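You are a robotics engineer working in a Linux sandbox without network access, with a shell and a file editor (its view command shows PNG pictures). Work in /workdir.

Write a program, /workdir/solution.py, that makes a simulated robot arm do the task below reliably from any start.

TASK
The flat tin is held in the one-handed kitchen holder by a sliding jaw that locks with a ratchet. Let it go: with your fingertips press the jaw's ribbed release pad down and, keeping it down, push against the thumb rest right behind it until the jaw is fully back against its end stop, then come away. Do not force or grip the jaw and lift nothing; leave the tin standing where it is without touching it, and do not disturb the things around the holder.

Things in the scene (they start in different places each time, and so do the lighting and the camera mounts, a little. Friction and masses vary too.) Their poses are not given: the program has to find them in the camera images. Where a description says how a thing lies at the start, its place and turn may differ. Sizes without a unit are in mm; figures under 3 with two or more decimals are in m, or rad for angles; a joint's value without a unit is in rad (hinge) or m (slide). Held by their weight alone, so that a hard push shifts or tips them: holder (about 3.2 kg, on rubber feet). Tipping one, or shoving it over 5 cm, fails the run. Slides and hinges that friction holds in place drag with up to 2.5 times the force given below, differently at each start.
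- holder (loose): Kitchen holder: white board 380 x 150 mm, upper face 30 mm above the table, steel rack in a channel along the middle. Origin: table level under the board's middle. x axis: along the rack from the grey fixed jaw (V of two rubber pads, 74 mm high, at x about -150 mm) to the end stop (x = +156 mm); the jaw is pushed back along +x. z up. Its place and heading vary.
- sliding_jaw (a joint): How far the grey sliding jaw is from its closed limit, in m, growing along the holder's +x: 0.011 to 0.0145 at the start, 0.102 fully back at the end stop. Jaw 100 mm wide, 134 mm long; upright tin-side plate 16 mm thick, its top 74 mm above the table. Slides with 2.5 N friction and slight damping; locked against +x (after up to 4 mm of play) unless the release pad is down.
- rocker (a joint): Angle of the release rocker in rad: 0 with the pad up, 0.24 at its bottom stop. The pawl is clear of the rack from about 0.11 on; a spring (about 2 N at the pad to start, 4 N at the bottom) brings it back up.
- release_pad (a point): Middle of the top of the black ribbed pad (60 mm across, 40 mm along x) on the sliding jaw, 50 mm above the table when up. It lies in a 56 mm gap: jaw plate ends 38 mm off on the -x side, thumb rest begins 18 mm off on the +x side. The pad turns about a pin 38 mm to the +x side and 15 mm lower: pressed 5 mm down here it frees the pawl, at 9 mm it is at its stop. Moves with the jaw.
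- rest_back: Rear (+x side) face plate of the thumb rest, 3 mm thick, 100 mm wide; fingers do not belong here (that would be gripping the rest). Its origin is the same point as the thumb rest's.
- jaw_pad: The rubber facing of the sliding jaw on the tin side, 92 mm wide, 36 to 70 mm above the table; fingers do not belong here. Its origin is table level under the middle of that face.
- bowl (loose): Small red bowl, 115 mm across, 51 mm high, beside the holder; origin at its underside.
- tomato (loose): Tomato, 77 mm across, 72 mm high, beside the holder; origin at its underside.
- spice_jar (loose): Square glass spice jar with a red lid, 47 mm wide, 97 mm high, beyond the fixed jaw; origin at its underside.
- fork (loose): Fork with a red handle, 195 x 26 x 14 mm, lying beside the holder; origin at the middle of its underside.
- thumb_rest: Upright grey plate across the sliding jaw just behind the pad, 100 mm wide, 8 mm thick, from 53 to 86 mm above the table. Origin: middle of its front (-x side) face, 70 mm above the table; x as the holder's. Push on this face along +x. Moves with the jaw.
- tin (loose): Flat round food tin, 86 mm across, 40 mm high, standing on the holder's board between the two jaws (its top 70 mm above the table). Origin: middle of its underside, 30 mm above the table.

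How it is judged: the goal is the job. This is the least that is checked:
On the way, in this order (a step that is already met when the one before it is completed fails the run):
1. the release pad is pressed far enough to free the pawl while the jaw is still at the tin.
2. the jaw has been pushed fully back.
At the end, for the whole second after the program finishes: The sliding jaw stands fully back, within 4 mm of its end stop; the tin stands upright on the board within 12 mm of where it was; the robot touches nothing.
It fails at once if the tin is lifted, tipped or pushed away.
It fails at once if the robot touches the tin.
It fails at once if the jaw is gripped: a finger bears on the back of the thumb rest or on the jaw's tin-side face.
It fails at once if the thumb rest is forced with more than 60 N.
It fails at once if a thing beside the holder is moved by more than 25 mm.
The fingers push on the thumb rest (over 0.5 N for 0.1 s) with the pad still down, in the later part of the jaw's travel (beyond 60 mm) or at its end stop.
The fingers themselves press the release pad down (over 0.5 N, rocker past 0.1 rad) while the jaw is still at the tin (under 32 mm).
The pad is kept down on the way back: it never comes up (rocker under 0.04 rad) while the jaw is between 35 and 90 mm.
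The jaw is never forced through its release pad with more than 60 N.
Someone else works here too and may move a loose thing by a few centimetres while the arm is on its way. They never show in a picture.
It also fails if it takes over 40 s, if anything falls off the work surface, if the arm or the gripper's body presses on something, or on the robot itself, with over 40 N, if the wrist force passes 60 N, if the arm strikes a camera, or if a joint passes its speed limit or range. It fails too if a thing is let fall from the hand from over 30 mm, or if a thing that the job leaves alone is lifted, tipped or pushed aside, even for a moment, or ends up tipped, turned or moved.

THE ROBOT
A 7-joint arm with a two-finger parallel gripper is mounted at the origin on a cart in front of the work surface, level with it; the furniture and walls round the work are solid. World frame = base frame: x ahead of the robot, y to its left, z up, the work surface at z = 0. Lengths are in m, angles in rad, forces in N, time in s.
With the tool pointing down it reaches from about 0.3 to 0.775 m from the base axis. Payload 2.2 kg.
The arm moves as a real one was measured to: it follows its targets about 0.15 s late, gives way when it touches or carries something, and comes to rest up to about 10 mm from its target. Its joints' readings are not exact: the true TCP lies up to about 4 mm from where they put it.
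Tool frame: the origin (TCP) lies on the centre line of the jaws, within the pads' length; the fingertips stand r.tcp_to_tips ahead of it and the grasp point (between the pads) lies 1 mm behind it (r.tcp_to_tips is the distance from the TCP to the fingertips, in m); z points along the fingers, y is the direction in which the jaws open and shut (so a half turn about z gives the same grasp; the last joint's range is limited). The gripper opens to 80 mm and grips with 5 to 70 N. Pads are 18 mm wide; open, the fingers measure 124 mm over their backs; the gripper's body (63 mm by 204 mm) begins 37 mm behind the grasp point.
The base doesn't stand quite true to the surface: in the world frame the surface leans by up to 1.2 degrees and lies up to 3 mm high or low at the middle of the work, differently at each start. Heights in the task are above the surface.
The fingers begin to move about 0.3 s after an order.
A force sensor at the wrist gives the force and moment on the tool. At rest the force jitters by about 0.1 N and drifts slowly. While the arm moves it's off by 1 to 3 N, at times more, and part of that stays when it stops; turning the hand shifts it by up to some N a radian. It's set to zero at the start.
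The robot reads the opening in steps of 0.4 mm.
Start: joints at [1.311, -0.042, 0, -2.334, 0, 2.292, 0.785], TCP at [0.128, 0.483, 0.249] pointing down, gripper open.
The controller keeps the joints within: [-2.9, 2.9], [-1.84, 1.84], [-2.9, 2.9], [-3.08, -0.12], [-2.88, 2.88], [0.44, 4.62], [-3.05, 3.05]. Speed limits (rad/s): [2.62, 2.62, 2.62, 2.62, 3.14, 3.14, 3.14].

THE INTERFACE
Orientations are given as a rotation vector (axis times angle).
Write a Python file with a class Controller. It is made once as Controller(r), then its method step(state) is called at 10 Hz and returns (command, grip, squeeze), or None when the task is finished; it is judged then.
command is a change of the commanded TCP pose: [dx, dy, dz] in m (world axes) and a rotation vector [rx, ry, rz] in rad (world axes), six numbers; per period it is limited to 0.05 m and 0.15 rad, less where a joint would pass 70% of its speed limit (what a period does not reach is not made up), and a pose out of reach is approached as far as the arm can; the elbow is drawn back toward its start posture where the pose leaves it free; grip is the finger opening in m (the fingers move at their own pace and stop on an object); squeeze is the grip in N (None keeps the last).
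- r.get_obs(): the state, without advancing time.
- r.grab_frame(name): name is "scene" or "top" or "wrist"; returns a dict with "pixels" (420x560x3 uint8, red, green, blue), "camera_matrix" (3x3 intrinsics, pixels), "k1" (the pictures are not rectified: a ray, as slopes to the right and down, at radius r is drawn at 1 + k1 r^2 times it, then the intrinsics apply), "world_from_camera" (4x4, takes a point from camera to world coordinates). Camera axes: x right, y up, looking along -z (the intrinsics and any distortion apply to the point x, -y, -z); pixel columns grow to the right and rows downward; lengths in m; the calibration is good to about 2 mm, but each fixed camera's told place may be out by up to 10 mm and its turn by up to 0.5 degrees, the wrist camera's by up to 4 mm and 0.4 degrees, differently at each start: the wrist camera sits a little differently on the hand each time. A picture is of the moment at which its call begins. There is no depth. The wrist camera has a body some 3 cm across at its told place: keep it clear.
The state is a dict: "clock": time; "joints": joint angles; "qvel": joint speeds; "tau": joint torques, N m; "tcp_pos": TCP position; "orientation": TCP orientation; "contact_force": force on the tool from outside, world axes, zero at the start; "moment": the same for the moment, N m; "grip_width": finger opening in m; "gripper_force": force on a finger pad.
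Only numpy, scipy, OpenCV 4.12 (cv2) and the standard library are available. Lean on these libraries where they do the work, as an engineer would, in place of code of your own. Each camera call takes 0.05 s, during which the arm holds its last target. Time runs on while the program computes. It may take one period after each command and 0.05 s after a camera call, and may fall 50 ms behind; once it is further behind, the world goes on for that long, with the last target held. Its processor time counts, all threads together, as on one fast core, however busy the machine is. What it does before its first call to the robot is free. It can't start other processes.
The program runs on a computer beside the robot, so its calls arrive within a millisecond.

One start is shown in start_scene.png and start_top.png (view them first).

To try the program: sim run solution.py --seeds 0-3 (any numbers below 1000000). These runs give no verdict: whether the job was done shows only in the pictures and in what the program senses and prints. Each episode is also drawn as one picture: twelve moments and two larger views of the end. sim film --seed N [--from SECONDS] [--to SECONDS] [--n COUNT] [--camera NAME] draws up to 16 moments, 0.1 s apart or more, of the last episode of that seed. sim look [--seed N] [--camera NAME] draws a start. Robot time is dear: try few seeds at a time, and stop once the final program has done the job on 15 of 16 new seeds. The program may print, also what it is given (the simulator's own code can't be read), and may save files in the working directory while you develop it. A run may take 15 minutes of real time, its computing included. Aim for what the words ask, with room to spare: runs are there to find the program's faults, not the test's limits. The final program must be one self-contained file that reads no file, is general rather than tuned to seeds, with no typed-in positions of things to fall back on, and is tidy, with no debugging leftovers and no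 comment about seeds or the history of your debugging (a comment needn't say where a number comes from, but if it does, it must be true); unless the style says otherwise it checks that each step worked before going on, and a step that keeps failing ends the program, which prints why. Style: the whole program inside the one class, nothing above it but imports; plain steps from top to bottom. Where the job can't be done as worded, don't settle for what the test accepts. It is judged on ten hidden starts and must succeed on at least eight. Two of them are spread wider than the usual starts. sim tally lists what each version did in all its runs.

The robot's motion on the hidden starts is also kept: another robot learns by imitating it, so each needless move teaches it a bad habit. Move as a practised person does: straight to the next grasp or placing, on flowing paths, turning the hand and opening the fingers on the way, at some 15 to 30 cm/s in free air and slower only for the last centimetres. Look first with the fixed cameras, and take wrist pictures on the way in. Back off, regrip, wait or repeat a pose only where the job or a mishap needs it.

View /workdir/start_scene.png

View /workdir/start_top.png

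```bash
cd /workdir; ls -la; sim --help; sim run --help; sim look --help; sim film --help; nproc; python3 -c "import cv2,scipy,numpy;print(cv2.__version__,scipy.__version__,numpy.__version__)"
```

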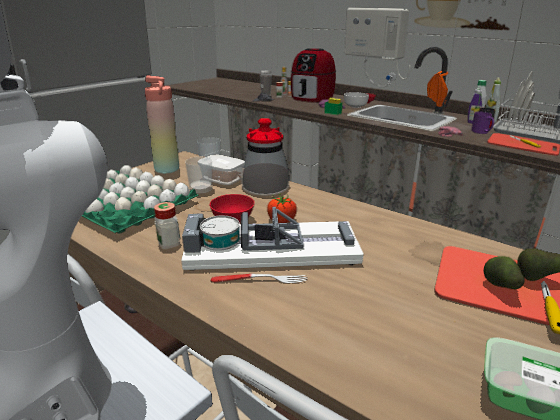

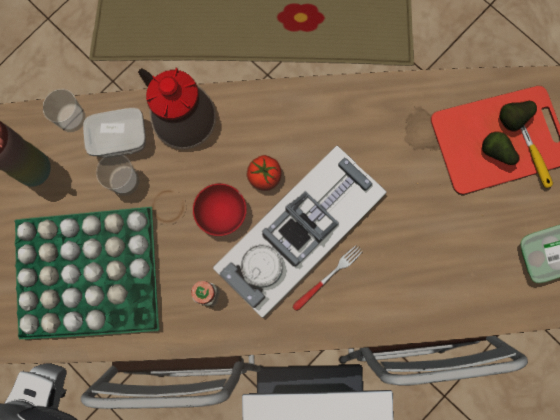

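```text
total 748
drwxr-xr-x  3 agent agent   4096 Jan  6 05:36 .
drwxr-xr-x 23 root  root    4096 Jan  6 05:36 ..
drwxr-xr-x  2 agent agent   4096 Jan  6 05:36 pics
-rw-r--r--  1 agent agent 406143 Jan  1  1970 start_scene.png
-rw-r--r--  1 agent agent 340705 Jan  1  1970 start_top.png
usage: sim [-h] {run,look,film,tally} ...

positional arguments:
  {run,look,film,tally}

options:
  -h, --help            show this help message and exit
usage: sim run [-h] [--seeds SEEDS] [--film] program

positional arguments:
  program

options:
  -h, --help     show this help message and exit
  --seeds SEEDS
  --film
usage: sim look [-h] [--seed SEED] [--camera CAMERA]

options:
  -h, --help       show this help message and exit
  --seed SEED
  --camera CAMERA
usage: sim film [-h] [--seed SEED] [--from START] [--to STOP] [--n N]
                [--camera CAMERA]

options:
  -h, --help       show this help message and exit
  --seed SEED
  --from START
  --to STOP
  --n N
  --camera CAMERA
4
4.12.0 1.16.1 2.3.5
```

```bash
cd /workdir; for s in 0 1 2 3 4 5; do sim look --seed $s --camera top; done; sim look --seed 0 --camera wrist; sim look --seed 0 --camera scene; sim look --seed 0; ls -la pics; sim tally
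```

```text
picture: /workdir/pics/look_1.png
picture: /workdir/pics/look_2.png
picture: /workdir/pics/look_3.png
picture: /workdir/pics/look_4.png
picture: /workdir/pics/look_5.png
picture: /workdir/pics/look_6.png
picture: /workdir/pics/look_7.png
picture: /workdir/pics/look_8.png
picture: /workdir/pics/look_9.png
total 3092
drwxr-xr-x 2 agent agent   4096 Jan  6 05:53 .
drwxr-xr-x 3 agent agent   4096 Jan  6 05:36 ..
-rw-r--r-- 1 agent agent 343557 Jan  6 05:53 look_1.png
-rw-r--r-- 1 agent agent 343574 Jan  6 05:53 look_2.png
-rw-r--r-- 1 agent agent 340754 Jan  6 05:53 look_3.png
-rw-r--r-- 1 agent agent 343189 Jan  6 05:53 look_4.png
-rw-r--r-- 1 agent agent 342564 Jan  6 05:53 look_5.png
-rw-r--r-- 1 agent agent 336295 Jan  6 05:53 look_6.png
-rw-r--r-- 1 agent agent 299855 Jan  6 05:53 look_7.png
-rw-r--r-- 1 agent agent 394835 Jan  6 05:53 look_8.png
-rw-r--r-- 1 agent agent 394835 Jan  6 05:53 look_9.png
no runs yet
```

```bash
cd /workdir; python3 -c "
import cv2,numpy as np
I=[cv2.imread(f'pics/look_{i}.png') for i in range(1,10)]
print(I[0].shape)
cv2.imwrite('m.png',np.vstack([np.hstack(I[i:i+3]) for i in (0,3,6)]))
a=cv2.imread('start_top.png')[130:330,190:400];b=cv2.imread('start_scene.png')[170:300,160:370]
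cv2.imwrite('z.png',np.vstack([cv2.resize(x,None,fx=4.5,fy=4.5,interpolation=cv2.INTER_CUBIC) for x in (a,b)]))
"
```

View /workdir/m.png

View /workdir/z.png

```text
(420, 560, 3)
```

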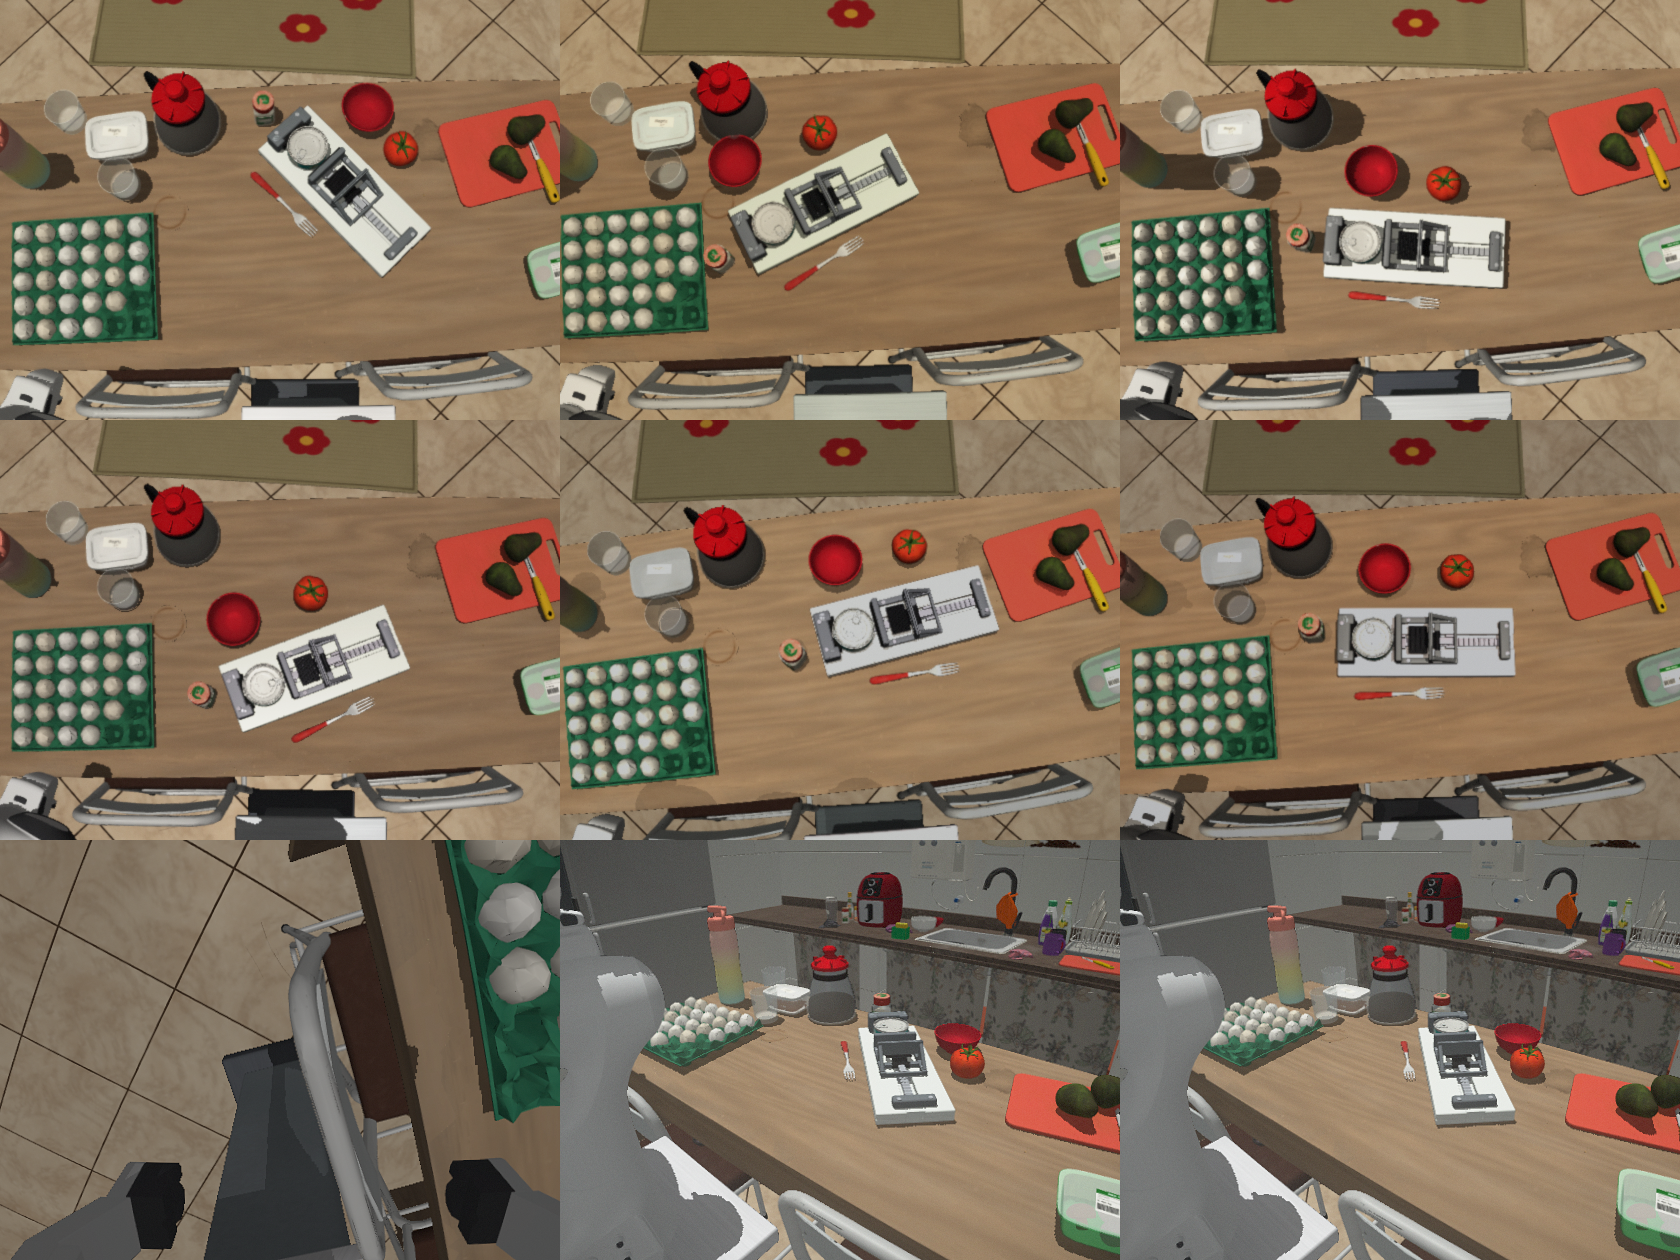

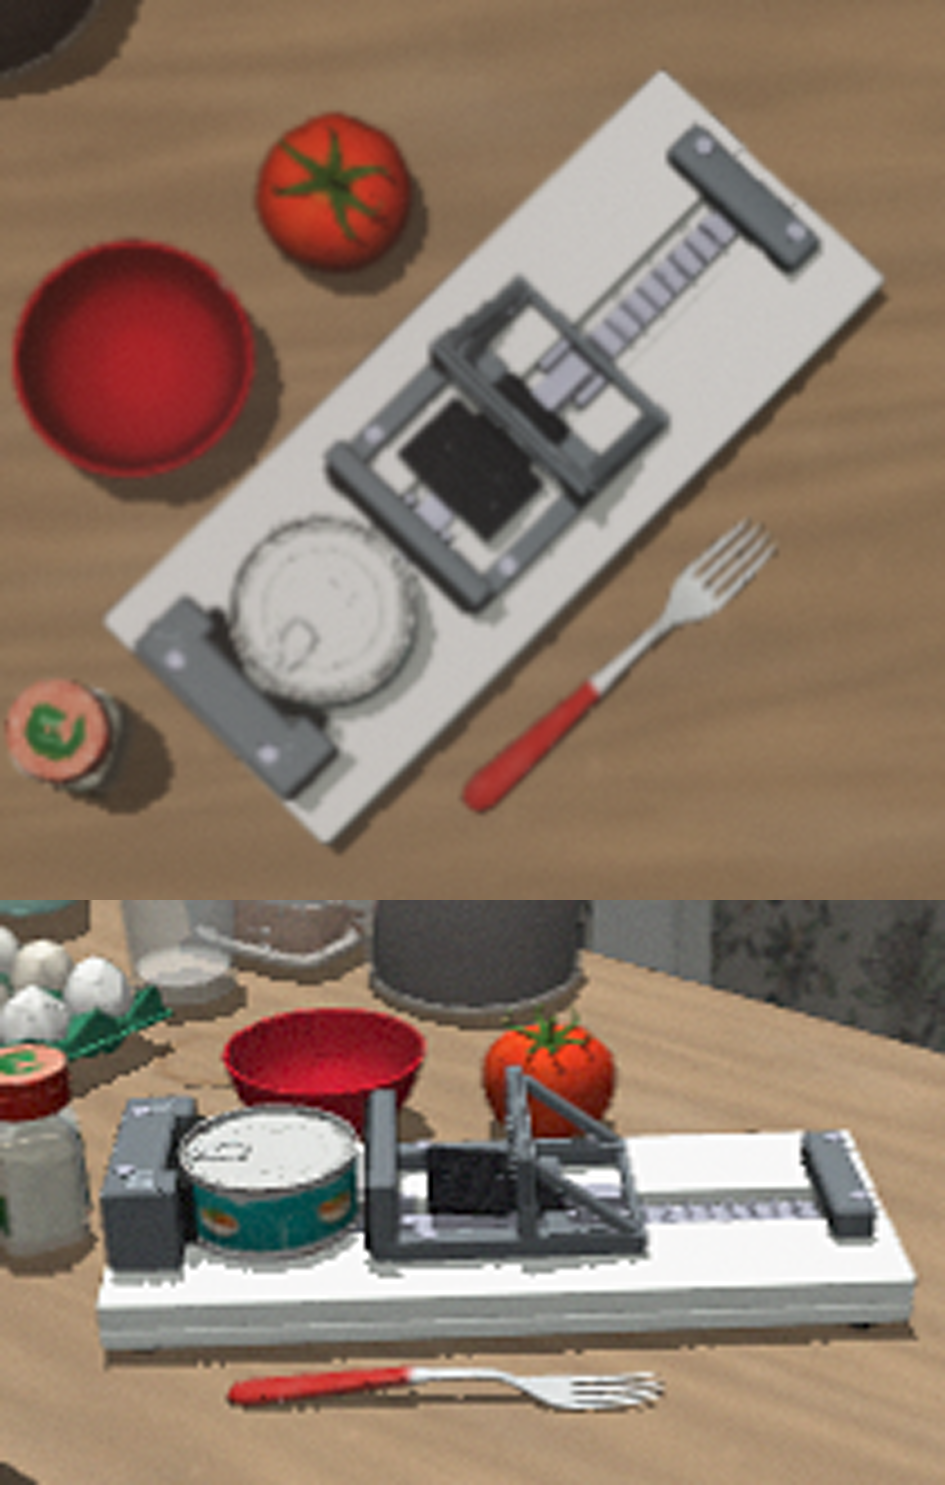

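```bash
cd /workdir; mkdir -p data; cat > probe0.py <<'E'
import numpy as np, pickle, time
from scipy.spatial.transform import Rotation as R
class Controller:
    def __init__(s,r): s.r=r
    def step(s,st):
        np.set_printoptions(precision=4,suppress=True)
        F={n:s.r.grab_frame(n) for n in('top','scene','wrist')}
        pickle.dump((st,F),open('data/start_%d.pkl'%(time.time()*1000),'wb'))
        print(st,s.r.tcp_to_tips)
        for n,f in F.items(): print(n,f['camera_matrix'],f['k1'],f['world_from_camera'],sep='\n')
        T=np.eye(4);T[:3,:3]=R.from_rotvec(st['orientation']).as_matrix();T[:3,3]=st['tcp_pos']
        print(np.linalg.inv(T)@F['wrist']['world_from_camera'])
E
time sim run probe0.py --seeds 0-1; ls data pics
```

```text
seed 0: ran (1.45 s)
  peaks (forces smoothed over 0.04 s; joint_speed as a share of its limit): {'wrist_N': 0.03, 'joint_speed': 0.0}
  printed:
    {'clock': 0.0, 'joints': array([ 1.3109, -0.0427,  0.0001, -2.3374, -0.    ,  2.2922,  0.7854]), 'qvel': array([-0.0032, -0.001 , -0.0025,  0.0004,  0.0015,  0.0048,  0.0005]), 'tau': array([ -0.0883, -27.2293,  -0.1277,  21.2572,   0.4699,   2.4482,
             0.0413]), 'tcp_pos': array([0.1281, 0.482 , 0.2483]), 'orientation': array([ 2.4893,  1.914 , -0.0031]), 'contact_force': array([0., 0., 0.]), 'moment': array([-0.0016, -0.001 , -0.0024]), 'gripper_force': 0.0, 'grip_width': 0.080514} 0.008
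    top
    [[643.8439   0.     283.7868]
     [  0.     643.8439 210.1973]
     [  0.       0.       1.    ]]
    -0.23497598851244164
    [[-0.007   0.977  -0.213   0.2744]
     [-0.9999 -0.0091 -0.0086  0.0588]
     [-0.0103  0.2129  0.977   1.3604]
     [ 0.      0.      0.      1.    ]]
    scene
    [[409.8564   0.     281.1442]
     [  0.     409.8564 206.5605]
     [  0.       0.       1.    ]]
    -0.08252127428107416
    [[ 0.6462  0.3723 -0.6662 -0.0798]
     [-0.762   0.2676 -0.5897 -0.4994]
     [-0.0412  0.8887  0.4566  0.4915]
     [ 0.      0.      0.      1.    ]]
    wrist
    [[371.5071   0.     283.3179]
     [  0.     371.5071 210.933 ]
     [  0.       0.       1.    ]]
    -0.08892773797372105
    [[ 0.9665  0.242   0.0852  0.1385]
     [-0.2565  0.9131  0.3169  0.5516]
     [-0.0011 -0.3282  0.9446  0.3328]
     [ 0.      0.      0.      1.    ]]
    [[ 0.0004  0.9454  0.3258  0.0697]
     [ 1.     -0.0007  0.0009 -0.0078]
     [ 0.0011  0.3258 -0.9454 -0.0847]
     [ 0.      0.      0.      1.    ]]
seed 1: ran (1.45 s)
  peaks (forces smoothed over 0.04 s; joint_speed as a share of its limit): {'wrist_N': 0.04, 'joint_speed': 0.0}
  printed:
    {'clock': 0.0, 'joints': array([ 1.3109, -0.0427,  0.0001, -2.3374,  0.    ,  2.2923,  0.7854]), 'qvel': array([-0.0028, -0.0004,  0.0035,  0.0029,  0.0018,  0.0028,  0.0015]), 'tau': array([ -0.4419, -26.8662,  -0.4872,  21.431 ,   0.4846,   2.4774,
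             0.0409]), 'tcp_pos': array([0.1281, 0.482 , 0.2483]), 'orientation': array([ 2.4893,  1.914 , -0.0031]), 'contact_force': array([0., 0., 0.]), 'moment': array([ 0.0024, -0.0054,  0.0016]), 'gripper_force': 0.0, 'grip_width': 0.080514} 0.008
    top
    [[643.8439   0.     283.7868]
     [  0.     643.8439 210.1973]
     [  0.       0.       1.    ]]
    -0.23497598851244164
    [[-0.0188  0.9847 -0.1734  0.2911]
     [-0.9998 -0.0182  0.0052  0.0662]
     [ 0.002   0.1735  0.9848  1.354 ]
     [ 0.      0.      0.      1.    ]]
    scene
    [[409.8564   0.     281.1442]
     [  0.     409.8564 206.5605]
     [  0.       0.       1.    ]]
    -0.08252127428107416
    [[ 0.6522  0.3658 -0.664  -0.0538]
     [-0.7579  0.2977 -0.5804 -0.4738]
     [-0.0146  0.8818  0.4714  0.504 ]
     [ 0.      0.      0.      1.    ]]
    wrist
    [[371.5071   0.     283.3179]
     [  0.     371.5071 210.933 ]
     [  0.       0.       1.    ]]
    -0.08892773797372105
    [[ 0.9665  0.242   0.0852  0.1385]
     [-0.2565  0.9131  0.3169  0.5516]
     [-0.0011 -0.3282  0.9446  0.3328]
     [ 0.      0.      0.      1.    ]]
    [[ 0.0003  0.9454  0.3258  0.0697]
     [ 1.     -0.0007  0.0009 -0.0078]
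     [ 0.0011  0.3258 -0.9454 -0.0847]
     [ 0.      0.      0.      1.    ]]
2 run
data:
start_1799214907869.pkl
start_1799214908053.pkl

pics:
look_1.png
look_2.png
look_3.png
look_4.png
look_5.png
look_6.png
look_7.png
look_8.png
look_9.png

real	0m3.507s
user	0m0.031s
sys	0m0.004s
```

```bash
cd /workdir; cat > probe1.py <<'E'
import numpy as np, pickle, time, cv2
from scipy.spatial.transform import Rotation as R
def project(f,P):
    T=f['world_from_camera'];c=(P-T[:3,3])@T[:3,:3]
    s=np.stack([c[...,0],-c[...,1]],-1)/-c[...,2:]
    s=s*(1+f['k1']*(s**2).sum(-1,keepdims=True));K=f['camera_matrix']
    return s*K[[0,1],[0,1]]+K[:2,2]
def coarse(f):
    res=.005
    X,Y=np.meshgrid(np.arange(.1,1.0,res),np.arange(-.6,.6,res),indexing='ij')
    uv=project(f,np.stack([X,Y,X*0+.04],-1)).astype('f4')
    im=cv2.remap(cv2.GaussianBlur(f['pixels'].min(2),(0,0),1),uv,None,cv2.INTER_LINEAR).astype('f4')
    g=np.arange(-45,46)*res;U,V=np.meshgrid(g,g,indexing='ij');best=[]
    for a in np.radians(np.arange(-180,180,4)):
        x=U*np.cos(a)+V*np.sin(a);y=abs(-U*np.sin(a)+V*np.cos(a))
        t=np.zeros(x.shape,'f4')
        for x0,x1,w,v in[(-.21,.21,.095,.35),(-.19,.19,.075,1),(-.18,-.145,.05,.5),(-.06,-.04,.05,.4),(-.04,.075,.05,.6),(-.025,.015,.03,.1),(.156,.176,.04,.45)]:
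            t[(x>x0)&(x<x1)&(y<w)]=v
        m=t>0;t[m]-=t[m].mean()
        s=cv2.matchTemplate(im,t,cv2.TM_CCOEFF_NORMED);_,v,_,l=cv2.minMaxLoc(s)
        best.append((v,X[l[1]+45,0],Y[0,l[0]+45],a))
    return max(best),best
class Controller:
    def __init__(s,r): s.r=r;s.g=s.run();s.log=[]
    def step(s,st):
        s.st=st
        c=next(s.g,None)
        if c is None: pickle.dump(s.log,open('data/hover_%d.pkl'%(time.time()*1000),'wb'))
        return c
    def go(s,p,rot,pic=True):
        s.log.append(dict(st=s.st,cmd=p.copy(),f=s.r.grab_frame('wrist') if pic else None))
        d=np.r_[p-s.p,(rot*s.R.inv()).as_rotvec()];s.p=p.copy();s.R=rot
        return d,0.0,20
    def run(s):
        f=s.r.grab_frame('top');s.log.append(dict(top=f,scene=s.r.grab_frame('scene')))
        (v,x,y,a),_=coarse(f);print(v,x,y,a)
        s.p=s.st['tcp_pos'].copy();s.R=R.from_rotvec(s.st['orientation'])
        R0=s.R;R1=R.from_euler('z',a+np.pi)*R.from_euler('x',np.pi);w=(R1*R0.inv()).as_rotvec()
        p0=s.p.copy();p3=np.array([x-.005*np.cos(a),y-.005*np.sin(a),.115]);p2=p3+[0,0,.14];p1=(p0+p2)/2
        for i in range(1,37):
            t=i/36;u=t*t*(3-2*t)
            yield s.go((1-u)**3*p0+3*u*(1-u)**2*p1+3*u*u*(1-u)*p2+u**3*p3,R.from_rotvec(w*min(1,u*1.3))*R0,i>14 and i%2==0)
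        for i in range(6): yield s.go(p3,R1,i==5)
E
python3 -c "
from probe1 import *
import glob
st,F=pickle.load(open(sorted(glob.glob('data/start*'))[0],'rb'))
for i in range(1,7):
    f=dict(F['top']);f['pixels']=cv2.imread(f'pics/look_{i}.png')[...,::-1]
    t=time.time();b,all=coarse(f);print(np.round(b,3),np.degrees(b[3]),max(x[0] for x in all if np.cos(x[3]-b[3])<0),time.time()-t)
"
```

```text
[ 0.553  0.61  -0.055 -2.374] -136.0 0.5261856913566589 0.05739760398864746
[ 0.552  0.58   0.115 -1.117] -64.0 0.5497864484786987 0.05299234390258789
[ 0.565  0.485  0.05  -1.606] -92.0 0.5246886014938354 0.0524139404296875
[ 0.538  0.485  0.01  -1.187] -68.0 0.5298057794570923 0.05105161666870117
[ 0.57   0.585 -0.055 -1.326] -76.0 0.5347123146057129 0.050786733627319336
[ 0.53   0.54   0.03  -1.606] -92.0 0.5088458061218262 0.0502476692199707
```

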